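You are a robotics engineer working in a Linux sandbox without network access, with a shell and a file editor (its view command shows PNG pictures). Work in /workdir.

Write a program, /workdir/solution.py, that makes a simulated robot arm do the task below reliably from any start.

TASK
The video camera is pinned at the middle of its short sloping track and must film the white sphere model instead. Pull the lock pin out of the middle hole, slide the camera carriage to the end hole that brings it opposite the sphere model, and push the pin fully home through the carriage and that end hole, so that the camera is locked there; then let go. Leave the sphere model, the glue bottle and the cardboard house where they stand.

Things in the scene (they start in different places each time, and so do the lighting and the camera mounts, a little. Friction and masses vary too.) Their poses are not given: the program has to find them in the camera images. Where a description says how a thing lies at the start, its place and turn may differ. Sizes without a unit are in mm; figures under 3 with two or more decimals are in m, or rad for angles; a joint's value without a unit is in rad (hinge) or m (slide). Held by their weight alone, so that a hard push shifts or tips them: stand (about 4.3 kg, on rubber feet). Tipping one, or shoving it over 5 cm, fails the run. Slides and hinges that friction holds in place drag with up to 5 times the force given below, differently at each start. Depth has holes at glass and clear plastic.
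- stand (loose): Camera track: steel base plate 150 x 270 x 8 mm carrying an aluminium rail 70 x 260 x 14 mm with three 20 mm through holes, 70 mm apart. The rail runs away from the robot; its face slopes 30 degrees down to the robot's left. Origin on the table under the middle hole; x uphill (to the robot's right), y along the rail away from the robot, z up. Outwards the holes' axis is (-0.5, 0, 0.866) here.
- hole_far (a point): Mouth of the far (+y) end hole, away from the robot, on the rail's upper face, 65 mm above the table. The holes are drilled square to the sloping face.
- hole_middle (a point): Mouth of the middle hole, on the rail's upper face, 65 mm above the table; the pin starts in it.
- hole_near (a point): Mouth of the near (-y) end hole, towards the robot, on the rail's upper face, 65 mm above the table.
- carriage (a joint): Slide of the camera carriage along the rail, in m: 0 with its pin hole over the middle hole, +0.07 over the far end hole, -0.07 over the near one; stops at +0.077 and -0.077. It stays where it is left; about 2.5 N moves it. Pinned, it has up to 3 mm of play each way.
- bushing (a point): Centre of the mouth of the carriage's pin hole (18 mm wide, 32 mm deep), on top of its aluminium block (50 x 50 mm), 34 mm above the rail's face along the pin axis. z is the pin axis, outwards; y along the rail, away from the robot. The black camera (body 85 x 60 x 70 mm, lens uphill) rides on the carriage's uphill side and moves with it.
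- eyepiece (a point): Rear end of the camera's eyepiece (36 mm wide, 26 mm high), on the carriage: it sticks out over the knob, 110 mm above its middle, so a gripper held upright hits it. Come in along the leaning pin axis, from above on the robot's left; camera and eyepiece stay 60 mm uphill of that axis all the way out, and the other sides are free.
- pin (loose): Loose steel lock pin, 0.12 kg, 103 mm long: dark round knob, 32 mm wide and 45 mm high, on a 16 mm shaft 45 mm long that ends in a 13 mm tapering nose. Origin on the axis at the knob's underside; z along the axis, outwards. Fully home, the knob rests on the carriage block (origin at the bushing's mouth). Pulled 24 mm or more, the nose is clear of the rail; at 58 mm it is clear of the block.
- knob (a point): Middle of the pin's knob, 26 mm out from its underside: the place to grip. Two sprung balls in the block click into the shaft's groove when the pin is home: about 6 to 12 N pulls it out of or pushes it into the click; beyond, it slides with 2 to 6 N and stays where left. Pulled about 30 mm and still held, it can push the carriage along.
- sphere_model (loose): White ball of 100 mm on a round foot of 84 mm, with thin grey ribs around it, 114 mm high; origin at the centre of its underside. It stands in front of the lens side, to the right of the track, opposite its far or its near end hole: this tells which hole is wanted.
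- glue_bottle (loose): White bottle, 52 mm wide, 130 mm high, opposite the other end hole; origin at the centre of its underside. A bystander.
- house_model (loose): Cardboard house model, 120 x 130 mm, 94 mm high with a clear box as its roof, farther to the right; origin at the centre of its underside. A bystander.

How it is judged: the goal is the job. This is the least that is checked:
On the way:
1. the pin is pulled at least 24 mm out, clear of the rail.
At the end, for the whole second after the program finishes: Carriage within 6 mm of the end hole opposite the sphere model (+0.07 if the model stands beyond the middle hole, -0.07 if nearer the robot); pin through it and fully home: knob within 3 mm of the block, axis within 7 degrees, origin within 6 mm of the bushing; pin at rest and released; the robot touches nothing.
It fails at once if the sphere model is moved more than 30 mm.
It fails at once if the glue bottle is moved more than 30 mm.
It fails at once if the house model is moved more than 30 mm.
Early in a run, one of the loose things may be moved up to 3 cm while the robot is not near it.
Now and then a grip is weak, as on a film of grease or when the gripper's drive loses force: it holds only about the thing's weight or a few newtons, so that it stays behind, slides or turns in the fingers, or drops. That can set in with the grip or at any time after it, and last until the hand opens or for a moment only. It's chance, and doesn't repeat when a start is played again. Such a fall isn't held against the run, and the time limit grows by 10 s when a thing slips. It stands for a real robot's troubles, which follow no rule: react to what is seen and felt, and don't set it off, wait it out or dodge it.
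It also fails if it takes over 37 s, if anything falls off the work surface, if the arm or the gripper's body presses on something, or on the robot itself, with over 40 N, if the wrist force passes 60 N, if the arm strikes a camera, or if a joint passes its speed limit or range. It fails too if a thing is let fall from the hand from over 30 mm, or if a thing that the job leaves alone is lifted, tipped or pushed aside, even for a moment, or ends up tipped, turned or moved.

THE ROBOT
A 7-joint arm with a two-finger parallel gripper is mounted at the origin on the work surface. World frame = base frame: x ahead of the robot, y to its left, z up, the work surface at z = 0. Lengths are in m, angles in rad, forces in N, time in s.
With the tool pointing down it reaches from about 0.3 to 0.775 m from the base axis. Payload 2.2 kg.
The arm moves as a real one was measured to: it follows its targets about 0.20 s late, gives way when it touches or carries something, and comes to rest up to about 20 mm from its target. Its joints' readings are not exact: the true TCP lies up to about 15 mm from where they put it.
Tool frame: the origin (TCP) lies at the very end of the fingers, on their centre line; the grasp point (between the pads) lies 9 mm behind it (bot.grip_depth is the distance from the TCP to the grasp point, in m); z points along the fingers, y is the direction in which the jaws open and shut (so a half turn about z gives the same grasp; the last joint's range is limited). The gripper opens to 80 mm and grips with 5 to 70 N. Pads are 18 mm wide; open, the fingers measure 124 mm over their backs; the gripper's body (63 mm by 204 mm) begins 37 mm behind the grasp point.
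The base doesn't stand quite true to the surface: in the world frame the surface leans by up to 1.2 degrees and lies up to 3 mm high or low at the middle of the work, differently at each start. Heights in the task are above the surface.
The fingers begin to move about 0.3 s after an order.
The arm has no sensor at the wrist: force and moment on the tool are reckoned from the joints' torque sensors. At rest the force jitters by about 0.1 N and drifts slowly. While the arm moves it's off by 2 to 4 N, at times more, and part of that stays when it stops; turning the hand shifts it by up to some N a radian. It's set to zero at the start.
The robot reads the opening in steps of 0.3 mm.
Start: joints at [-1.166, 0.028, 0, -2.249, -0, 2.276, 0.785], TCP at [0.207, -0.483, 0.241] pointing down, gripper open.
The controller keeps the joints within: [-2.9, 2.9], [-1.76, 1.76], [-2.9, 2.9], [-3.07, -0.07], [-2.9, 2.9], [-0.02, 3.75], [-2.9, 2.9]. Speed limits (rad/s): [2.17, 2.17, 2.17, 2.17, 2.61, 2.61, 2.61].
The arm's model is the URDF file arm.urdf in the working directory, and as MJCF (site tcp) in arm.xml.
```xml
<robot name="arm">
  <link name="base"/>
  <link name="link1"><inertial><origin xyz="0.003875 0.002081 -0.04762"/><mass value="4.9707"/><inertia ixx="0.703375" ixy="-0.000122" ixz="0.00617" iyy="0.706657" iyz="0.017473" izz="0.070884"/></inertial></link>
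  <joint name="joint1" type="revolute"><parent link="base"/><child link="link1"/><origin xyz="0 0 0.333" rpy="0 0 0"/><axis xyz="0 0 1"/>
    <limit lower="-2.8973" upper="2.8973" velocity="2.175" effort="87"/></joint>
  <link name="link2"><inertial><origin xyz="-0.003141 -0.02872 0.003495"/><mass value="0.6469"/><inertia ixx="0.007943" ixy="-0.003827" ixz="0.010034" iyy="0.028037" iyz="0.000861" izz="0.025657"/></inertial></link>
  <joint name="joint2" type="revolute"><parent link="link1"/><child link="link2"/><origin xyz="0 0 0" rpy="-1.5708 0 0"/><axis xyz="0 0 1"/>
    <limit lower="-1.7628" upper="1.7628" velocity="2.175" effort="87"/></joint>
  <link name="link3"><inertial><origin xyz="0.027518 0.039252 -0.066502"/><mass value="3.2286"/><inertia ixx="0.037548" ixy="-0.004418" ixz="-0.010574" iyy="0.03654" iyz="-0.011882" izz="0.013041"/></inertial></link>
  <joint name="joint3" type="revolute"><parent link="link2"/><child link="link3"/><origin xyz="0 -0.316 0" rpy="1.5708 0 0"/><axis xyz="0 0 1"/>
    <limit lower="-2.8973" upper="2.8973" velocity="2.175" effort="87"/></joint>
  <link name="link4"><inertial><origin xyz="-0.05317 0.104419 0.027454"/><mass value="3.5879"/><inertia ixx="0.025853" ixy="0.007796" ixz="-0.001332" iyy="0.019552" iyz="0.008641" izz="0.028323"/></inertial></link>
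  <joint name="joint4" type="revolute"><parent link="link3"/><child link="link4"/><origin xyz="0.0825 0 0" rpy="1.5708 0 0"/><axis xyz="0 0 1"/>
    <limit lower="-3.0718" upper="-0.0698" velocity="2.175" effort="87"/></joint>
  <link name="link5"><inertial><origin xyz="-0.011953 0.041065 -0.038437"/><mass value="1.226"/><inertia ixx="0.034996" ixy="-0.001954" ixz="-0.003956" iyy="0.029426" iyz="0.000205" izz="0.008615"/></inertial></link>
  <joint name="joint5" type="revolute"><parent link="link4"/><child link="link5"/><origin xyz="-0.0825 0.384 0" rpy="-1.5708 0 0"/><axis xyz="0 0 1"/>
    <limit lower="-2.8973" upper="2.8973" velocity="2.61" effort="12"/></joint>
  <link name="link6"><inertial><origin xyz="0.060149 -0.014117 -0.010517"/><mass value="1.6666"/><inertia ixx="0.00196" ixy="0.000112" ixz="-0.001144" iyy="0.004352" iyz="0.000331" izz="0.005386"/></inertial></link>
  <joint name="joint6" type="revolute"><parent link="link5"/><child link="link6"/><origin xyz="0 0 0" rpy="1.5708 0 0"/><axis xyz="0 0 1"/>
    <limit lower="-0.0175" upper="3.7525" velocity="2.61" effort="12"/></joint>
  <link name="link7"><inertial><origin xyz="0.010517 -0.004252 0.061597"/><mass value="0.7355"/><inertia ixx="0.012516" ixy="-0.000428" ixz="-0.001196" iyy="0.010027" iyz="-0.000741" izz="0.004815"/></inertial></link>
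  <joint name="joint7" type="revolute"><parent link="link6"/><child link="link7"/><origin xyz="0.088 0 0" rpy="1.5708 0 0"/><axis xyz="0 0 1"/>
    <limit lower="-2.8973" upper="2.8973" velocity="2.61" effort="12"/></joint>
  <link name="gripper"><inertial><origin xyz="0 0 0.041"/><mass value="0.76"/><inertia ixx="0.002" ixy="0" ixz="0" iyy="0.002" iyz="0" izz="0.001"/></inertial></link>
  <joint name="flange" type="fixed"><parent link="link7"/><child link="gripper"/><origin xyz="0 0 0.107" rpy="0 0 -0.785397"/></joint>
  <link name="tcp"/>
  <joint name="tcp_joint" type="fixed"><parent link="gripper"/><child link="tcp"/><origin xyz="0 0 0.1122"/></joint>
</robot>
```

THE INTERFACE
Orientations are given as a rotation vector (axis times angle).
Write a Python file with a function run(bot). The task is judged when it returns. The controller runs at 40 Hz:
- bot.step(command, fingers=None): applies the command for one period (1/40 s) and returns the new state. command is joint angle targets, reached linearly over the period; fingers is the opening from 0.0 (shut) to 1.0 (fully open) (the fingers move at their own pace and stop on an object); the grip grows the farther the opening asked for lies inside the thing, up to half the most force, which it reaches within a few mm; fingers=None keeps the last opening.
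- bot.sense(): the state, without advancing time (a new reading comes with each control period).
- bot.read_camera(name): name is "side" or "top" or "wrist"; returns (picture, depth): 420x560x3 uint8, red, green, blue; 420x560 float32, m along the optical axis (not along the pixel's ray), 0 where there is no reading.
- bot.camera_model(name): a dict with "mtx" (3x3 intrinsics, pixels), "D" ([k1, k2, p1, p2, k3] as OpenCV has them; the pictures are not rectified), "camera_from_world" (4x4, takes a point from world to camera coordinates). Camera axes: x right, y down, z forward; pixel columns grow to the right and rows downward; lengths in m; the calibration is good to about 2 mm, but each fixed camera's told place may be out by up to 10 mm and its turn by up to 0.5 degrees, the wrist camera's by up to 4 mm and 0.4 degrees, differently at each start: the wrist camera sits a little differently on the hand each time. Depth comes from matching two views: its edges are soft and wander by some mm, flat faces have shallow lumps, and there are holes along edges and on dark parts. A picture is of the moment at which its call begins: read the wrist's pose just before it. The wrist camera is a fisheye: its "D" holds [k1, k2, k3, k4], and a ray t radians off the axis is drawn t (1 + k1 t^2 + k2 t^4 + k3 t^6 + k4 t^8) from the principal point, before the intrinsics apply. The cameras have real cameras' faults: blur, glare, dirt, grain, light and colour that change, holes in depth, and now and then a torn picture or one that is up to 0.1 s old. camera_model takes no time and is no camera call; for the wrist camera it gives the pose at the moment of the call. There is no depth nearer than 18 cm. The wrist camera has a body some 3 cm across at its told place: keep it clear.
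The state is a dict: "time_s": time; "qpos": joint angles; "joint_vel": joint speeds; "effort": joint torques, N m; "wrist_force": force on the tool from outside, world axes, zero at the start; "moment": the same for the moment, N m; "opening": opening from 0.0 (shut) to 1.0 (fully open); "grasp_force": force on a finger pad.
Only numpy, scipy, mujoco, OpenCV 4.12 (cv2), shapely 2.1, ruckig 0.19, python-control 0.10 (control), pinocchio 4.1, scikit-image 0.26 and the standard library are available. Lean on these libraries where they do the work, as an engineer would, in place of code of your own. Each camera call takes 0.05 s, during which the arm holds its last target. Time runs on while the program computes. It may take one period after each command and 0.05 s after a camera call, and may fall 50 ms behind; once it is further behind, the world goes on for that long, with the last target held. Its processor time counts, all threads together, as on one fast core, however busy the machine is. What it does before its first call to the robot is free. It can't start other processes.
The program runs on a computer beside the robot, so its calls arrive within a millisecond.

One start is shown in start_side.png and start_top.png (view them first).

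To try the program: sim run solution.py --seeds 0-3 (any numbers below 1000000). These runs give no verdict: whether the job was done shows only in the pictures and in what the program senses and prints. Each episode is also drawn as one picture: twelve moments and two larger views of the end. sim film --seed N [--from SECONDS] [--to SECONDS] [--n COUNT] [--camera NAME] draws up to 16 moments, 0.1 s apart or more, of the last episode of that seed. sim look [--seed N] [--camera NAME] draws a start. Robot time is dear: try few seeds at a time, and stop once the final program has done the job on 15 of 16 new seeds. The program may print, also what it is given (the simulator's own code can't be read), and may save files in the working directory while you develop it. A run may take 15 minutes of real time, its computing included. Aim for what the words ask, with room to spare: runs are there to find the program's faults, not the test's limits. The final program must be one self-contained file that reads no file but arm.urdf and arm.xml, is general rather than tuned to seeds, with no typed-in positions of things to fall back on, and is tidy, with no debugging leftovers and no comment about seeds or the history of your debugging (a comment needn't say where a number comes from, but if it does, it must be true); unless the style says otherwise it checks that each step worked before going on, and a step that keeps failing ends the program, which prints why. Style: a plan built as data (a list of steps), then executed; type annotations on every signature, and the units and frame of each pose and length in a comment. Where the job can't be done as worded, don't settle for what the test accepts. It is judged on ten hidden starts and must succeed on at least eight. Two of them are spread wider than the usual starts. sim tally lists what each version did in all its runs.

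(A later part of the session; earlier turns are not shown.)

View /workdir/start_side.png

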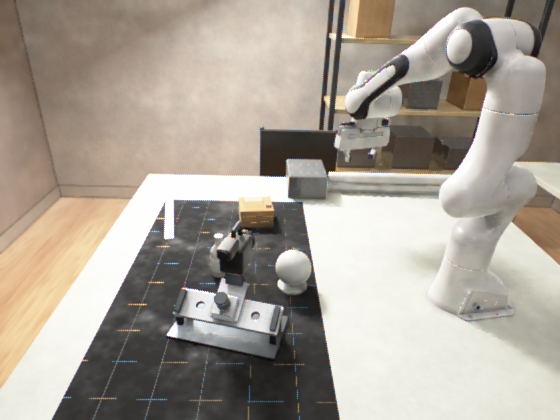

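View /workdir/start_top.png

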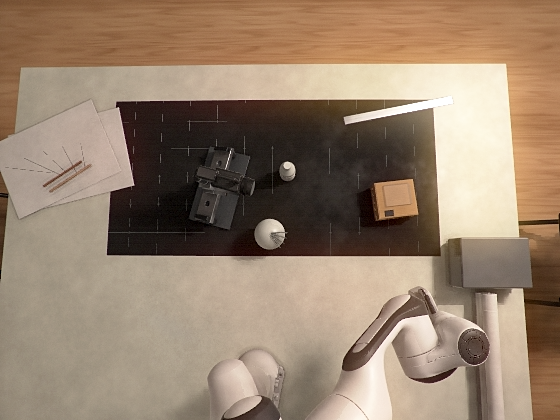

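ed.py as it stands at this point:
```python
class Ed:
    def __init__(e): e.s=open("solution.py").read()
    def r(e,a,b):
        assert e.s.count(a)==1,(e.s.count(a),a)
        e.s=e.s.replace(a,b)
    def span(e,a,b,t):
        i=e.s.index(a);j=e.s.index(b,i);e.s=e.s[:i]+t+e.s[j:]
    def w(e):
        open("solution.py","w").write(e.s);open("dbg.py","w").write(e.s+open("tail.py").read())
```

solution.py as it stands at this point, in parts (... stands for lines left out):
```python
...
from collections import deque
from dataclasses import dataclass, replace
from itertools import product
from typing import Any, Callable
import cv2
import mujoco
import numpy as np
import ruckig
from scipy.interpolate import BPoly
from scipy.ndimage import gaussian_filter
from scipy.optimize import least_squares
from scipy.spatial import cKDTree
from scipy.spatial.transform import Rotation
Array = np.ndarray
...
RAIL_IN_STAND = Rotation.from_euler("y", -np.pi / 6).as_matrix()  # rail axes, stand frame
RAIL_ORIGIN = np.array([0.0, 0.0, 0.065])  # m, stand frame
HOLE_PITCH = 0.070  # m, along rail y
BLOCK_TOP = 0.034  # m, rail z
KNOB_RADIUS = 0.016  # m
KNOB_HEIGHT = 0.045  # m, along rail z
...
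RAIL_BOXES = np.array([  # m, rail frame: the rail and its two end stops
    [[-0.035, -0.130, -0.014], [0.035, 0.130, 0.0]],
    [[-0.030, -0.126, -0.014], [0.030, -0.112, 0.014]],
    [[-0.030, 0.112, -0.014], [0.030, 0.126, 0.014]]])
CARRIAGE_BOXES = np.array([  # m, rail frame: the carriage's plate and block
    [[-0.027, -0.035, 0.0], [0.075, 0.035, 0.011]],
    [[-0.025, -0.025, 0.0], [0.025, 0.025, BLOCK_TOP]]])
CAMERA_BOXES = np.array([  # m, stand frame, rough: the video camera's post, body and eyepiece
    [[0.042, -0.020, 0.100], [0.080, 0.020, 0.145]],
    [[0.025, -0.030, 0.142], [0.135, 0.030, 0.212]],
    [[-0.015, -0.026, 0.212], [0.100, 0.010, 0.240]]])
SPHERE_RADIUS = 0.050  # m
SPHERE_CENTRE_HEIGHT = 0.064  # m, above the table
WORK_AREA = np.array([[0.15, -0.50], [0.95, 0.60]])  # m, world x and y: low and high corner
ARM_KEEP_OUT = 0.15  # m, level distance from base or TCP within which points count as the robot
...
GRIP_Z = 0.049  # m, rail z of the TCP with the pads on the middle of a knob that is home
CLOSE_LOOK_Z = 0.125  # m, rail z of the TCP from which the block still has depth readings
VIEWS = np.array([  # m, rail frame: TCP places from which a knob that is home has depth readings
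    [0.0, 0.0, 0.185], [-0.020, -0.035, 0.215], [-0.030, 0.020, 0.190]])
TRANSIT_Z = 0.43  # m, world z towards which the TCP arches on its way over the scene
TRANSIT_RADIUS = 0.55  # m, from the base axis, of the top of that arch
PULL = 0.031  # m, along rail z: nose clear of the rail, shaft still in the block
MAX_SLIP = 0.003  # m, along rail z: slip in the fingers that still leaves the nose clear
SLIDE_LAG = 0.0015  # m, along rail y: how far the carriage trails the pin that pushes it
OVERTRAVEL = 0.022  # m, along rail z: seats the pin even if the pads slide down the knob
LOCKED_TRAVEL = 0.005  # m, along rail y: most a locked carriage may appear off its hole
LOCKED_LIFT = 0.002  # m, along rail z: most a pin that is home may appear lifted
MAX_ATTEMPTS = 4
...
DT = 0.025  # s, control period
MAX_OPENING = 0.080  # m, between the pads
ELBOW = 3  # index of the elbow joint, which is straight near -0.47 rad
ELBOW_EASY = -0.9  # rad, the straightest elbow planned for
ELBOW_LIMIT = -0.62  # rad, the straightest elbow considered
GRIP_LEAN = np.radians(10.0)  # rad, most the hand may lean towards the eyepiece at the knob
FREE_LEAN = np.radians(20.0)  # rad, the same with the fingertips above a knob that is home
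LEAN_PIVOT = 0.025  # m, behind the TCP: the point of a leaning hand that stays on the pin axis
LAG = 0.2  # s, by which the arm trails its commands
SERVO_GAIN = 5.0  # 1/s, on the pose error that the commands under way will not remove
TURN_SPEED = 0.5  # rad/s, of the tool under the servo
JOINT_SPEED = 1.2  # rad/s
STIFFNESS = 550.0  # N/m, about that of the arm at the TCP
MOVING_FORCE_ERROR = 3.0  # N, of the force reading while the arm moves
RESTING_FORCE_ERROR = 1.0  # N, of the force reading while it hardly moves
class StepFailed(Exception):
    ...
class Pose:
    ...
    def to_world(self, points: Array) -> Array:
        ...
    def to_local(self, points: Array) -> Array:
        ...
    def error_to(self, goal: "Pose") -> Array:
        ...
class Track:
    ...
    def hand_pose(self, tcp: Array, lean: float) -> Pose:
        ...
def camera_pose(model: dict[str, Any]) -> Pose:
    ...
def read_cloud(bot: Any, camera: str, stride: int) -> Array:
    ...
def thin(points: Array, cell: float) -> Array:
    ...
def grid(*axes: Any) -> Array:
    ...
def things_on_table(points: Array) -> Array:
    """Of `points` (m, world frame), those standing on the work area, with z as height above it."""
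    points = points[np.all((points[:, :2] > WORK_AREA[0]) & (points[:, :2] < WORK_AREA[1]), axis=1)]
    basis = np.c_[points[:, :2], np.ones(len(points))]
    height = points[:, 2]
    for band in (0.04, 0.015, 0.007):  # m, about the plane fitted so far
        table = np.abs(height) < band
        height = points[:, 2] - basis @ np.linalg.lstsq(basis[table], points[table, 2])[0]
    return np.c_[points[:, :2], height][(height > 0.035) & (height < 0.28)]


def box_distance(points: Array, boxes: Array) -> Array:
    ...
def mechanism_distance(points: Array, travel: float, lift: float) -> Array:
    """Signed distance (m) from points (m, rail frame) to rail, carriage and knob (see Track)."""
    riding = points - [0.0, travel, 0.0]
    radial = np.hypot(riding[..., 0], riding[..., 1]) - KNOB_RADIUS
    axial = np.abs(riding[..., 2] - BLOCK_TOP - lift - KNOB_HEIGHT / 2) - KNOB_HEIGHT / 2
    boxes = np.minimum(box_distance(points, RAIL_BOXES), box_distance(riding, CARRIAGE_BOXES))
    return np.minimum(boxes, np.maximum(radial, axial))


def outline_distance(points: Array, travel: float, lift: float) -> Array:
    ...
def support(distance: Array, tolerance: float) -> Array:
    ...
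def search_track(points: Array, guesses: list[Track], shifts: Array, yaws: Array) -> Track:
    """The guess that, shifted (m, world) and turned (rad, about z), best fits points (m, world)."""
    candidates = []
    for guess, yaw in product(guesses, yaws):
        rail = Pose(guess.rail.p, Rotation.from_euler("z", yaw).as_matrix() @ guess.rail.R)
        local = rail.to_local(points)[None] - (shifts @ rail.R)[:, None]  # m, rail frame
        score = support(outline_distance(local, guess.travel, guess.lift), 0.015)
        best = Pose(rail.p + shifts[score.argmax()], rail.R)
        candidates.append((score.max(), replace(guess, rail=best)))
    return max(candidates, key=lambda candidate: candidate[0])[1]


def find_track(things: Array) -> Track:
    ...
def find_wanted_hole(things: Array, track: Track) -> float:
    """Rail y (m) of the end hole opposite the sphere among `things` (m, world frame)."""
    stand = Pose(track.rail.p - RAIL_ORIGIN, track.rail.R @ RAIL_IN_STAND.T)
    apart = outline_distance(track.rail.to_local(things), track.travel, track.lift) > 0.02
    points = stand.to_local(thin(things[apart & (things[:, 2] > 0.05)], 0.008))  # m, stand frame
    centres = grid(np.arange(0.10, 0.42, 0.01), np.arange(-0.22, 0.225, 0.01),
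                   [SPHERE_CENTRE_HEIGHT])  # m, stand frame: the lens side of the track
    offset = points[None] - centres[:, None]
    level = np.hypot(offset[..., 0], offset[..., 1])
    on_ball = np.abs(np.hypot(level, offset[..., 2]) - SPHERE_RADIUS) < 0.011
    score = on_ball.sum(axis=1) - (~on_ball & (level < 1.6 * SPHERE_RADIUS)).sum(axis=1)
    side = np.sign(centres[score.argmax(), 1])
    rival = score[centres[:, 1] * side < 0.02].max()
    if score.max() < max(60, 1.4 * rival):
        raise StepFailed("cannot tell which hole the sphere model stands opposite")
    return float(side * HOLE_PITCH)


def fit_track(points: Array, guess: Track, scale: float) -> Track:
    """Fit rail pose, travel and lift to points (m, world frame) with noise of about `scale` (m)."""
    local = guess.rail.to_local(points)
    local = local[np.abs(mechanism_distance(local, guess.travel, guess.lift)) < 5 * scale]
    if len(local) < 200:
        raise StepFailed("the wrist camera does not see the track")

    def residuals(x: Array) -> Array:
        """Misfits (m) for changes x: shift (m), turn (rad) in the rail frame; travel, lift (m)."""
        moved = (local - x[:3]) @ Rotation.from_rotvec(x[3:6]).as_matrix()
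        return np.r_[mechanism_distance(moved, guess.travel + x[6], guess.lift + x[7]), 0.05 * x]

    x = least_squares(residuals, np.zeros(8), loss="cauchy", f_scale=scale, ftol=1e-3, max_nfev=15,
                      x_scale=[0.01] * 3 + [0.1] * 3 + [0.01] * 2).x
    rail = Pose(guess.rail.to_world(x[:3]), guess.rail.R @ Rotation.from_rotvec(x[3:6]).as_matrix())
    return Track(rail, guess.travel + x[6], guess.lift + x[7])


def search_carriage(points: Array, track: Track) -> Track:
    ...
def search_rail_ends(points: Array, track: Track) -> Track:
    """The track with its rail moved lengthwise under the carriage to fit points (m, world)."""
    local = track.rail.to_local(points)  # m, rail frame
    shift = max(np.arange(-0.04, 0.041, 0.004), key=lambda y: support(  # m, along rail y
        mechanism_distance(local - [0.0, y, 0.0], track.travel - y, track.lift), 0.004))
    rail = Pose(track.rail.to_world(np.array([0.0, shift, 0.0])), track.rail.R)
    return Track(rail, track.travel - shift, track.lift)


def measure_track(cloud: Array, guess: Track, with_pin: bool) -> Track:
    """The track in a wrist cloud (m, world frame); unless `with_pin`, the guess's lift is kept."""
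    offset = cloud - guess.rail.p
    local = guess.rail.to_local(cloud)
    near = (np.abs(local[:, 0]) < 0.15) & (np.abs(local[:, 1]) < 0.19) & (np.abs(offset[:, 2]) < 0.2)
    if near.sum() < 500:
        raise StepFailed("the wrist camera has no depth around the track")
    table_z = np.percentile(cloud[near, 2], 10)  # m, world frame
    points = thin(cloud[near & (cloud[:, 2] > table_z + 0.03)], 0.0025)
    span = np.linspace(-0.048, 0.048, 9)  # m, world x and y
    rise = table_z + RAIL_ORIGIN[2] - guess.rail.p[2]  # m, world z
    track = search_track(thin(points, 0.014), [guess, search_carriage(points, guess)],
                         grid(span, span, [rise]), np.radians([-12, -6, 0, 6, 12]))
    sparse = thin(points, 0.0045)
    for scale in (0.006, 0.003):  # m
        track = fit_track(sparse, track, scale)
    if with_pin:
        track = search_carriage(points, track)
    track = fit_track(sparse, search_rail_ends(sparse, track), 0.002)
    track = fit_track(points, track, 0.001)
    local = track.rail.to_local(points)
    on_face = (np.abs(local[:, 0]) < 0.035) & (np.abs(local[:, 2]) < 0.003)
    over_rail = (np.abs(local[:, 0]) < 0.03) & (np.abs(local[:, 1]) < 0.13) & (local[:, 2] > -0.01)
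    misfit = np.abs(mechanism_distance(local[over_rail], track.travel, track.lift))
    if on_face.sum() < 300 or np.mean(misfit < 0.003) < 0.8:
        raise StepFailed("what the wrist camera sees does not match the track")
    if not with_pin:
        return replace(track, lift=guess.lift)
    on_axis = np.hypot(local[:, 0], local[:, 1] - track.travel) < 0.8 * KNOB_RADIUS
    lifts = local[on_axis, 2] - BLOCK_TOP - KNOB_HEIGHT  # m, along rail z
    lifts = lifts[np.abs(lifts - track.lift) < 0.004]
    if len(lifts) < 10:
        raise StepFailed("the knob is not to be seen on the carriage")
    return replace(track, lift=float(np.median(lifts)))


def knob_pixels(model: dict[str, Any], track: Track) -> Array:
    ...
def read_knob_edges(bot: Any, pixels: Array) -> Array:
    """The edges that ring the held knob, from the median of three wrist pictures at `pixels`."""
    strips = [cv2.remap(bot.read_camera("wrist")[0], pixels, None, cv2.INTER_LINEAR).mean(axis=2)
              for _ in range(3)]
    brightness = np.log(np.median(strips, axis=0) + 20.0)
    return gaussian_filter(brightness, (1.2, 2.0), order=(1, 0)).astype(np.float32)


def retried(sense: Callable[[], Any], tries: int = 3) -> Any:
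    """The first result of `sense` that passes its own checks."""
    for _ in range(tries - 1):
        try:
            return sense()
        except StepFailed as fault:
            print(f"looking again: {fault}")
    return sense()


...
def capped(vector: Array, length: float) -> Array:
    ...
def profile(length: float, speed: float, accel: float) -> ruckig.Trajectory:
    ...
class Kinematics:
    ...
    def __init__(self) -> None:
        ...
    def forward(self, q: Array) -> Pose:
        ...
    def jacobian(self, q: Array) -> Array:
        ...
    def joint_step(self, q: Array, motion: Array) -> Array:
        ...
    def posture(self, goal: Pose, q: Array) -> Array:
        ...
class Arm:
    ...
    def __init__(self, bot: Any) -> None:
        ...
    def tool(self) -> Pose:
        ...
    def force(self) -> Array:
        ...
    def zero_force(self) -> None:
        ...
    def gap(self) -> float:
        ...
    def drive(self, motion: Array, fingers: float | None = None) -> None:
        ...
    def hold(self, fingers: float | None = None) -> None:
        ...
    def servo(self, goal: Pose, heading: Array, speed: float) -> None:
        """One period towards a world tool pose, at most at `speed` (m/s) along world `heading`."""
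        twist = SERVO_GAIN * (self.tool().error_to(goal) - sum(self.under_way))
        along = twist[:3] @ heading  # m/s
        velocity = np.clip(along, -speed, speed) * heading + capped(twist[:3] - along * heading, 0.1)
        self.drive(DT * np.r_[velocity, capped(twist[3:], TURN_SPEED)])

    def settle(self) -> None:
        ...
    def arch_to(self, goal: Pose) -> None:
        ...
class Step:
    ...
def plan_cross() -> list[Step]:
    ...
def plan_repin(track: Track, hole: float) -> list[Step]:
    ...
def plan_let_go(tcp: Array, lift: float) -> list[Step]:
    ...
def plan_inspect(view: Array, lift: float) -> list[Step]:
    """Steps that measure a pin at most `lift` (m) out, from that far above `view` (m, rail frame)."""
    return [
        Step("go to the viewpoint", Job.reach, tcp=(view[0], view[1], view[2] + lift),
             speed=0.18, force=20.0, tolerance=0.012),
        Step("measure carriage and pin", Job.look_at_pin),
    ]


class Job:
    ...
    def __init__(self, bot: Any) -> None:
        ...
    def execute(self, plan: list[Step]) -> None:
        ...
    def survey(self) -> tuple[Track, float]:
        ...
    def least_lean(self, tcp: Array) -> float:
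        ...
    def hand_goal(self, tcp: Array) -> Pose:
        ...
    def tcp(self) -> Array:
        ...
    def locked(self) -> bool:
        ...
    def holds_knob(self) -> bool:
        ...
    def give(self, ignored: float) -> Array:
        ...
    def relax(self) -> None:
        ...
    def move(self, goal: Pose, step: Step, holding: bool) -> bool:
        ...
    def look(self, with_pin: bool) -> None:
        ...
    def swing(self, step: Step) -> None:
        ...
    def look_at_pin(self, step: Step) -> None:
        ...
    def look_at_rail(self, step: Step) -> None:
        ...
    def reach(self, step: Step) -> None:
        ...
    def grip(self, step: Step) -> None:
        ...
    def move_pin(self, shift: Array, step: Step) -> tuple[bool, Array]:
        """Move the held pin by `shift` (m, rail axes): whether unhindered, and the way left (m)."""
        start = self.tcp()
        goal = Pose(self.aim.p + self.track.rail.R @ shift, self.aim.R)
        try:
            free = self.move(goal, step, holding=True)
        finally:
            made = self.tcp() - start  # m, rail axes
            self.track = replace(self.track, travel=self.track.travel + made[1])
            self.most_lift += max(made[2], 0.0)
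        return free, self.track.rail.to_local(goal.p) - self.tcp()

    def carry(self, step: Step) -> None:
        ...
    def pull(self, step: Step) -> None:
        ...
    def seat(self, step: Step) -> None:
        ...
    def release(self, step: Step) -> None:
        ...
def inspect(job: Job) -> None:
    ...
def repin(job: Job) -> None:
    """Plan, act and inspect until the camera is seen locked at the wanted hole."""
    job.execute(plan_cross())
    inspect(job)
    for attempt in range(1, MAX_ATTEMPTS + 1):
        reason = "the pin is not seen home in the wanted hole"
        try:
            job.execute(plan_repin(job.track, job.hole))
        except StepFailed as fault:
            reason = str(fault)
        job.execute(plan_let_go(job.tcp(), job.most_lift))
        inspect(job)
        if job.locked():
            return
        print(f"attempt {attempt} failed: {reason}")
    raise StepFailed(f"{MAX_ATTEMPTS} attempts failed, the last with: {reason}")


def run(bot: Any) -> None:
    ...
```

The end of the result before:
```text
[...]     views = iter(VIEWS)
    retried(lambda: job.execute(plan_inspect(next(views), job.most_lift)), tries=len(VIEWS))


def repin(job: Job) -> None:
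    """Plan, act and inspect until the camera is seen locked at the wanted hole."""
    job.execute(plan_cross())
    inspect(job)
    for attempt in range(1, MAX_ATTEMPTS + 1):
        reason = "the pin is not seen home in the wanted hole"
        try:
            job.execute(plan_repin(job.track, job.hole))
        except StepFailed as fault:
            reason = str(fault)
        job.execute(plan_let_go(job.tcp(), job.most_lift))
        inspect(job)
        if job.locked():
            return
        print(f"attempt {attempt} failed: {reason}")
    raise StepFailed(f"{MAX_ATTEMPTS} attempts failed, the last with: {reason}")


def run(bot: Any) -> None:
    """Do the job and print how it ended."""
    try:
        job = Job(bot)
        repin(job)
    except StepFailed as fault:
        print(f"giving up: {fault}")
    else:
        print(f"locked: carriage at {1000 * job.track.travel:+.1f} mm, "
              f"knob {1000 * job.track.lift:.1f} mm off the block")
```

```bash
cd /workdir; python3 - <<'E'
from ed import Ed
e=Ed()
e.span("    offset = cloud - guess.rail.p","    if near.sum()","""    near = np.all(np.abs(guess.rail.to_local(cloud)) < [0.15, 0.19, 0.2], axis=1)  # m, rail frame
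""")
e.r("""        velocity = np.clip(along, -speed, speed) * heading + capped(twist[:3] - along * heading, 0.1)
""","""        across = capped(twist[:3] - along * heading, 0.1)  # m/s, world axes
        velocity = np.clip(along, -speed, speed) * heading + across
""")
e.r("from that far above `view`","from as far above `view`")
e.span("def retried(","# ------",'''def retried(action: Callable[[], Any], tries: int = 3) -> Any:
    """The first result of `action` that passes its own checks."""
    for _ in range(tries - 1):
        try:
            return action()
        except StepFailed as fault:
            print(f"trying again: {fault}")
    return action()


''')
e.r("        job.execute(plan_let_go(job.tcp(), job.most_lift))","        retried(lambda: job.execute(plan_let_go(job.tcp(), job.most_lift)))")
e.s=e.s.replace("rail.to_local(points)\n","rail.to_local(points)  # m, rail frame\n")
e.r("        start = self.tcp()\n","        start = self.tcp()  # m, rail frame\n")
e.r("@ shift, self.aim.R)\n","@ shift, self.aim.R)  # m, world frame\n")
e.r("    riding = points - [0.0, travel, 0.0]\n","    riding = points - [0.0, travel, 0.0]  # m, rail axes, from the carriage's pin hole\n")
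e.r("    height = points[:, 2]\n","    height = points[:, 2]  # m, above the table\n")
e.r("    offset = points[None] - centres[:, None]\n","    offset = points[None] - centres[:, None]  # m, stand axes\n")
e.w()
E
awk 'length>100{print FILENAME":"FNR}' solution.py
cat > ends.py <<'E'
import cv2,numpy as np,re,sys
T=[]
for s,f in re.findall(r"seed (\d+) drawn, picture: (\S+)",open(sys.argv[1]).read()):
    i=cv2.imread(f);T.append(cv2.putText(np.hstack([cv2.resize(i[840:980,220:380],(320,280)),cv2.convertScaleAbs(i[720:1000,700:1100],alpha=1.3)]),s,(5,25),0,.9,(0,0,255),2))
cv2.imwrite("b.png",np.vstack([np.hstack(T[i:i+2]) for i in range(0,len(T),2)]))
E
sim run solution.py --seeds 1000-1007 > o1.txt; grep -v drawn o1.txt | sed 's/peaks (.*)://'; python3 ends.py o1.txt
```

View /workdir/b.png

```text
seed 1000: ran (26.02 s, 0.17 s of it while the program computed)
   {'wrist_N': 25.52, 'joint_speed': 0.43}
  printed:
    attempt 1 failed: pull the pin: the grip on the knob was lost
    locked: carriage at +69.6 mm, knob 0.1 mm off the block
seed 1001: ran (17.69 s, 0.22 s of it while the program computed)
   {'wrist_N': 25.6, 'joint_speed': 0.41}
  printed:
    locked: carriage at +71.5 mm, knob 0.4 mm off the block
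seed 1002: ran (17.57 s, 0.32 s of it while the program computed)
   {'wrist_N': 25.62, 'joint_speed': 0.43}
  printed:
    locked: carriage at +70.5 mm, knob 0.2 mm off the block
seed 1003: ran (17.53 s, 0.16 s of it while the program computed)
   {'wrist_N': 25.96, 'joint_speed': 0.44}
  printed:
    locked: carriage at +69.9 mm, knob 0.4 mm off the block
seed 1004: ran (17.03 s, 0.18 s of it while the program computed)
   {'wrist_N': 25.34, 'joint_speed': 0.42}
  printed:
    locked: carriage at -70.0 mm, knob 0.1 mm off the block
seed 1005: ran (17.8 s, 0.2 s of it while the program computed)
   {'wrist_N': 25.05, 'joint_speed': 0.46}
  printed:
    locked: carriage at +70.0 mm, knob 0.4 mm off the block
seed 1006: ran (19.04 s, 0.19 s of it while the program computed)
   {'wrist_N': 24.64, 'joint_speed': 0.42}
  printed:
    locked: carriage at +67.4 mm, knob 0.8 mm off the block
seed 1007: ran (18.68 s, 0.33 s of it while the program computed)
   {'wrist_N': 25.76, 'joint_speed': 0.43}
  printed:
    locked: carriage at -72.1 mm, knob 0.3 mm off the block
8 run
```

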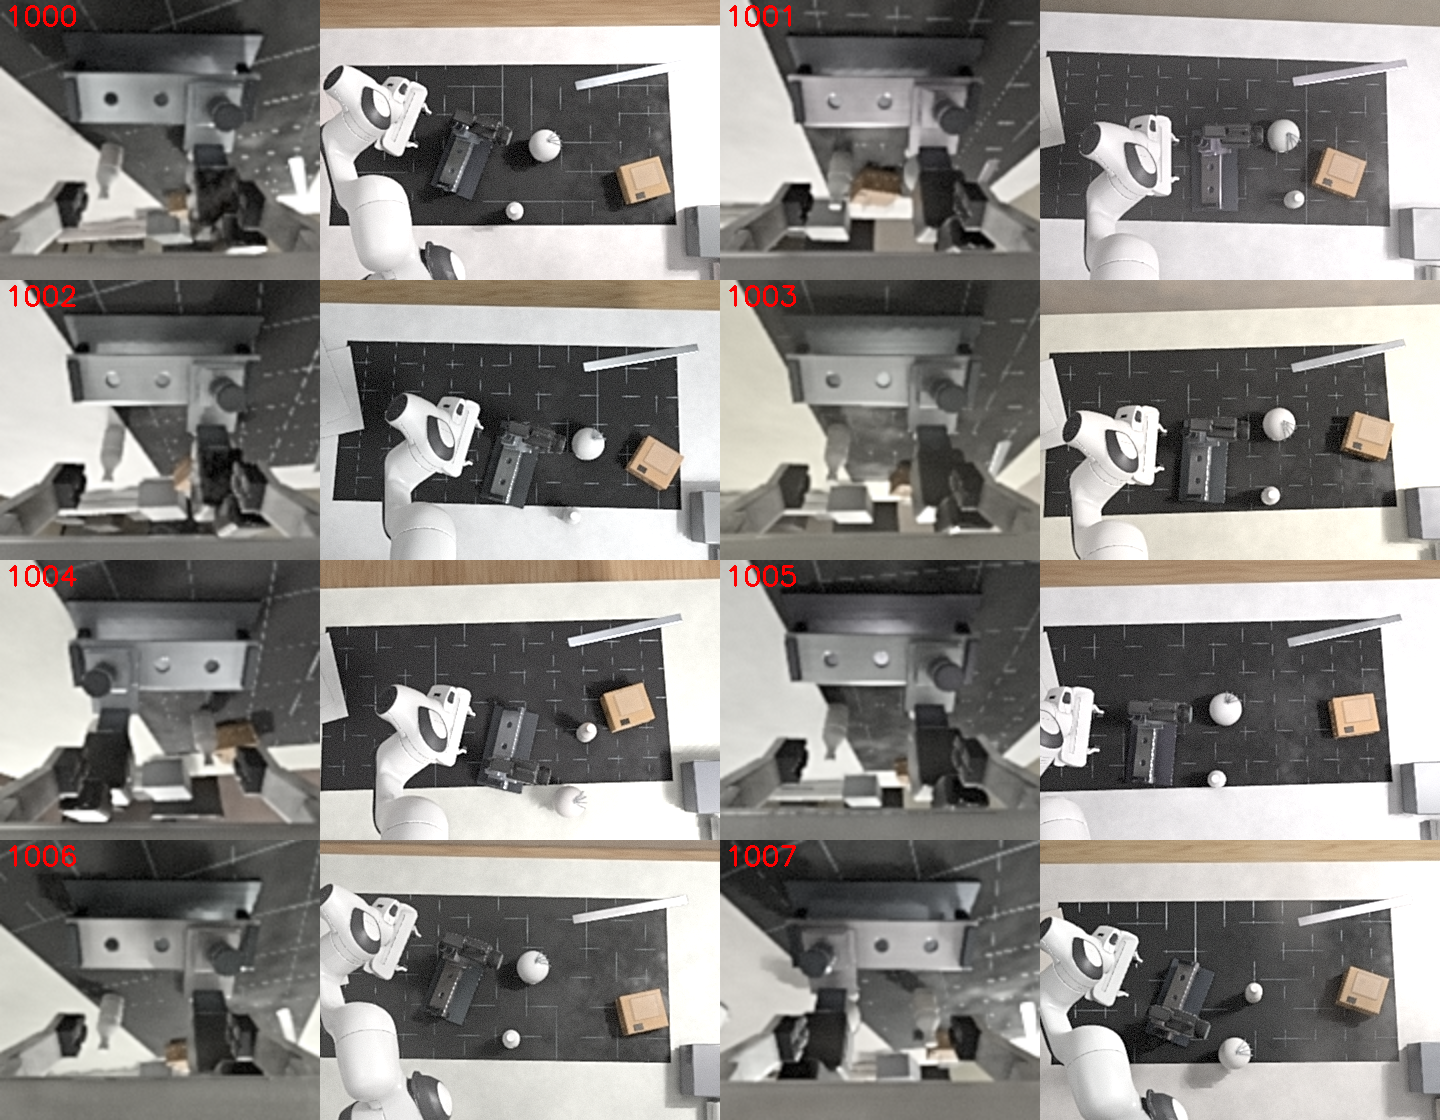

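```bash
cd /workdir; sim run solution.py --seeds 1008-1015 > o2.txt; grep -v drawn o2.txt | sed 's/peaks (.*)://'; python3 ends.py o2.txt; sim tally
```

View /workdir/b.png

```text
seed 1008: ran (17.37 s, 0.17 s of it while the program computed)
   {'wrist_N': 25.35, 'joint_speed': 0.43}
  printed:
    locked: carriage at +70.9 mm, knob -0.1 mm off the block
seed 1009: ran (18.68 s, 0.13 s of it while the program computed)
   {'wrist_N': 23.87, 'joint_speed': 0.44}
  printed:
    locked: carriage at +68.7 mm, knob 0.3 mm off the block
seed 1010: ran (17.52 s, 0.2 s of it while the program computed)
   {'wrist_N': 24.14, 'joint_speed': 0.44}
  printed:
    locked: carriage at +70.5 mm, knob -0.2 mm off the block
seed 1011: ran (18.1 s, 0.2 s of it while the program computed)
   {'wrist_N': 23.37, 'joint_speed': 0.42}
  printed:
    locked: carriage at -69.5 mm, knob 0.2 mm off the block
seed 1012: ran (17.5 s, 0.15 s of it while the program computed)
   {'wrist_N': 25.07, 'joint_speed': 0.44}
  printed:
    locked: carriage at +68.7 mm, knob 0.4 mm off the block
seed 1013: ran (17.59 s, 0.24 s of it while the program computed)
   {'wrist_N': 25.15, 'joint_speed': 0.4}
  printed:
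    locked: carriage at -70.7 mm, knob 0.3 mm off the block
seed 1014: ran (17.94 s, 0.12 s of it while the program computed)
   {'wrist_N': 24.5, 'joint_speed': 0.46}
  printed:
    locked: carriage at +69.7 mm, knob -0.1 mm off the block
seed 1015: ran (19.04 s, 0.19 s of it while the program computed)
   {'wrist_N': 25.27, 'joint_speed': 0.44}
  printed:
    locked: carriage at +70.9 mm, knob 0.6 mm off the block
8 run
version 1, grab.py: 2 runs, on seeds 0-1; peak wrist force 0 N, highest fall 0 mm, largest shift of a thing to be left alone 0 mm
version 2, ex.py: 3 runs, on seeds 1-3; peak wrist force 5 N, highest fall 0 mm, largest shift of a thing to be left alone 0 mm
version 3, dbg.py: 3 runs, on seeds 1-3; peak wrist force 32 N, highest fall 5 mm, largest shift of a thing to be left alone 0 mm
version 4, dbg.py: 2 runs, on seeds 2-3; peak wrist force 18 N, highest fall 0 mm, largest shift of a thing to be left alone 0 mm
version 5, dbg.py: 4 runs, on seeds 4-7; peak wrist force 26 N, highest fall 0 mm, largest shift of a thing to be left alone 0 mm
version 6, injA.py: 1 runs, on seeds 8; peak wrist force 26 N, highest fall 0 mm, largest shift of a thing to be left alone 0 mm
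version 7, injB.py: 1 runs, on seeds 13; peak wrist force 24 N, highest fall 0 mm, largest shift of a thing to be left alone 0 mm
version 8, injC.py: 1 runs, on seeds 2; peak wrist force 24 N, highest fall 0 mm, largest shift of a thing to be left alone 0 mm
version 9, injD.py: 1 runs, on seeds 9; peak wrist force 24 N, highest fall 0 mm, largest shift of a thing to be left alone 0 mm
version 10, injE.py: 1 runs, on seeds 15; peak wrist force 18 N, highest fall 0 mm, largest shift of a thing to be left alone 0 mm
version 11, injA.py: 1 runs, on seeds 8; peak wrist force 25 N, highest fall 0 mm, largest shift of a thing to be left alone 0 mm
version 12, solution.py as it stands: 16 runs, on seeds 1000-1015; peak wrist force 26 N, highest fall 0 mm, largest shift of a thing to be left alone 0 mm
```

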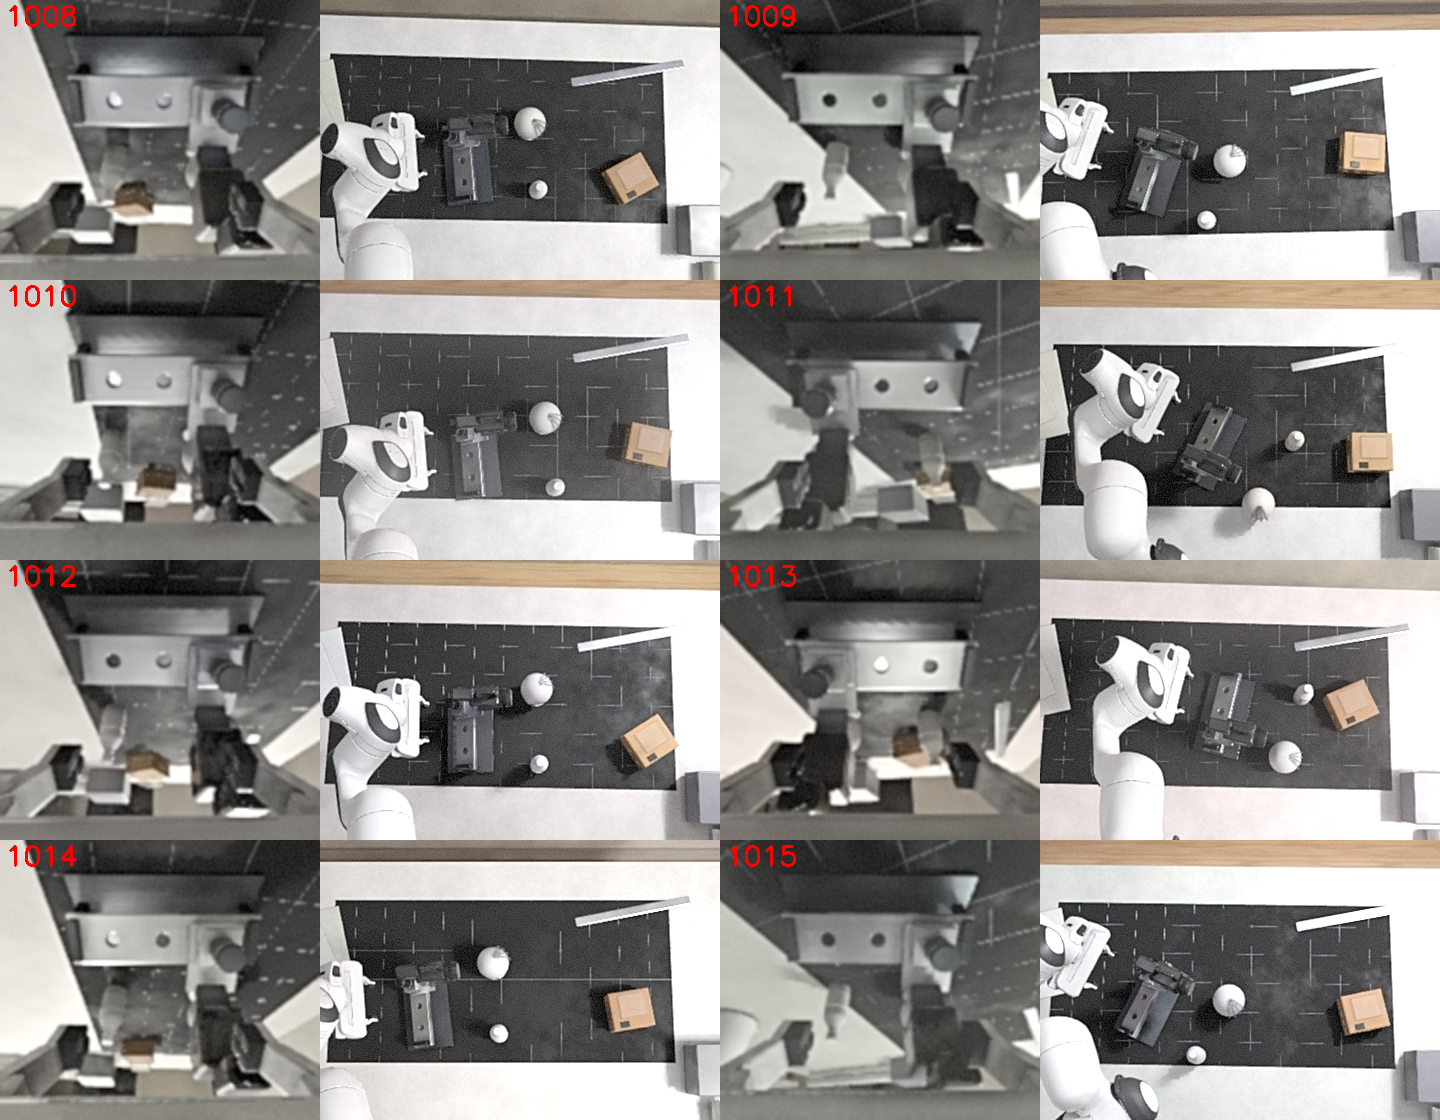

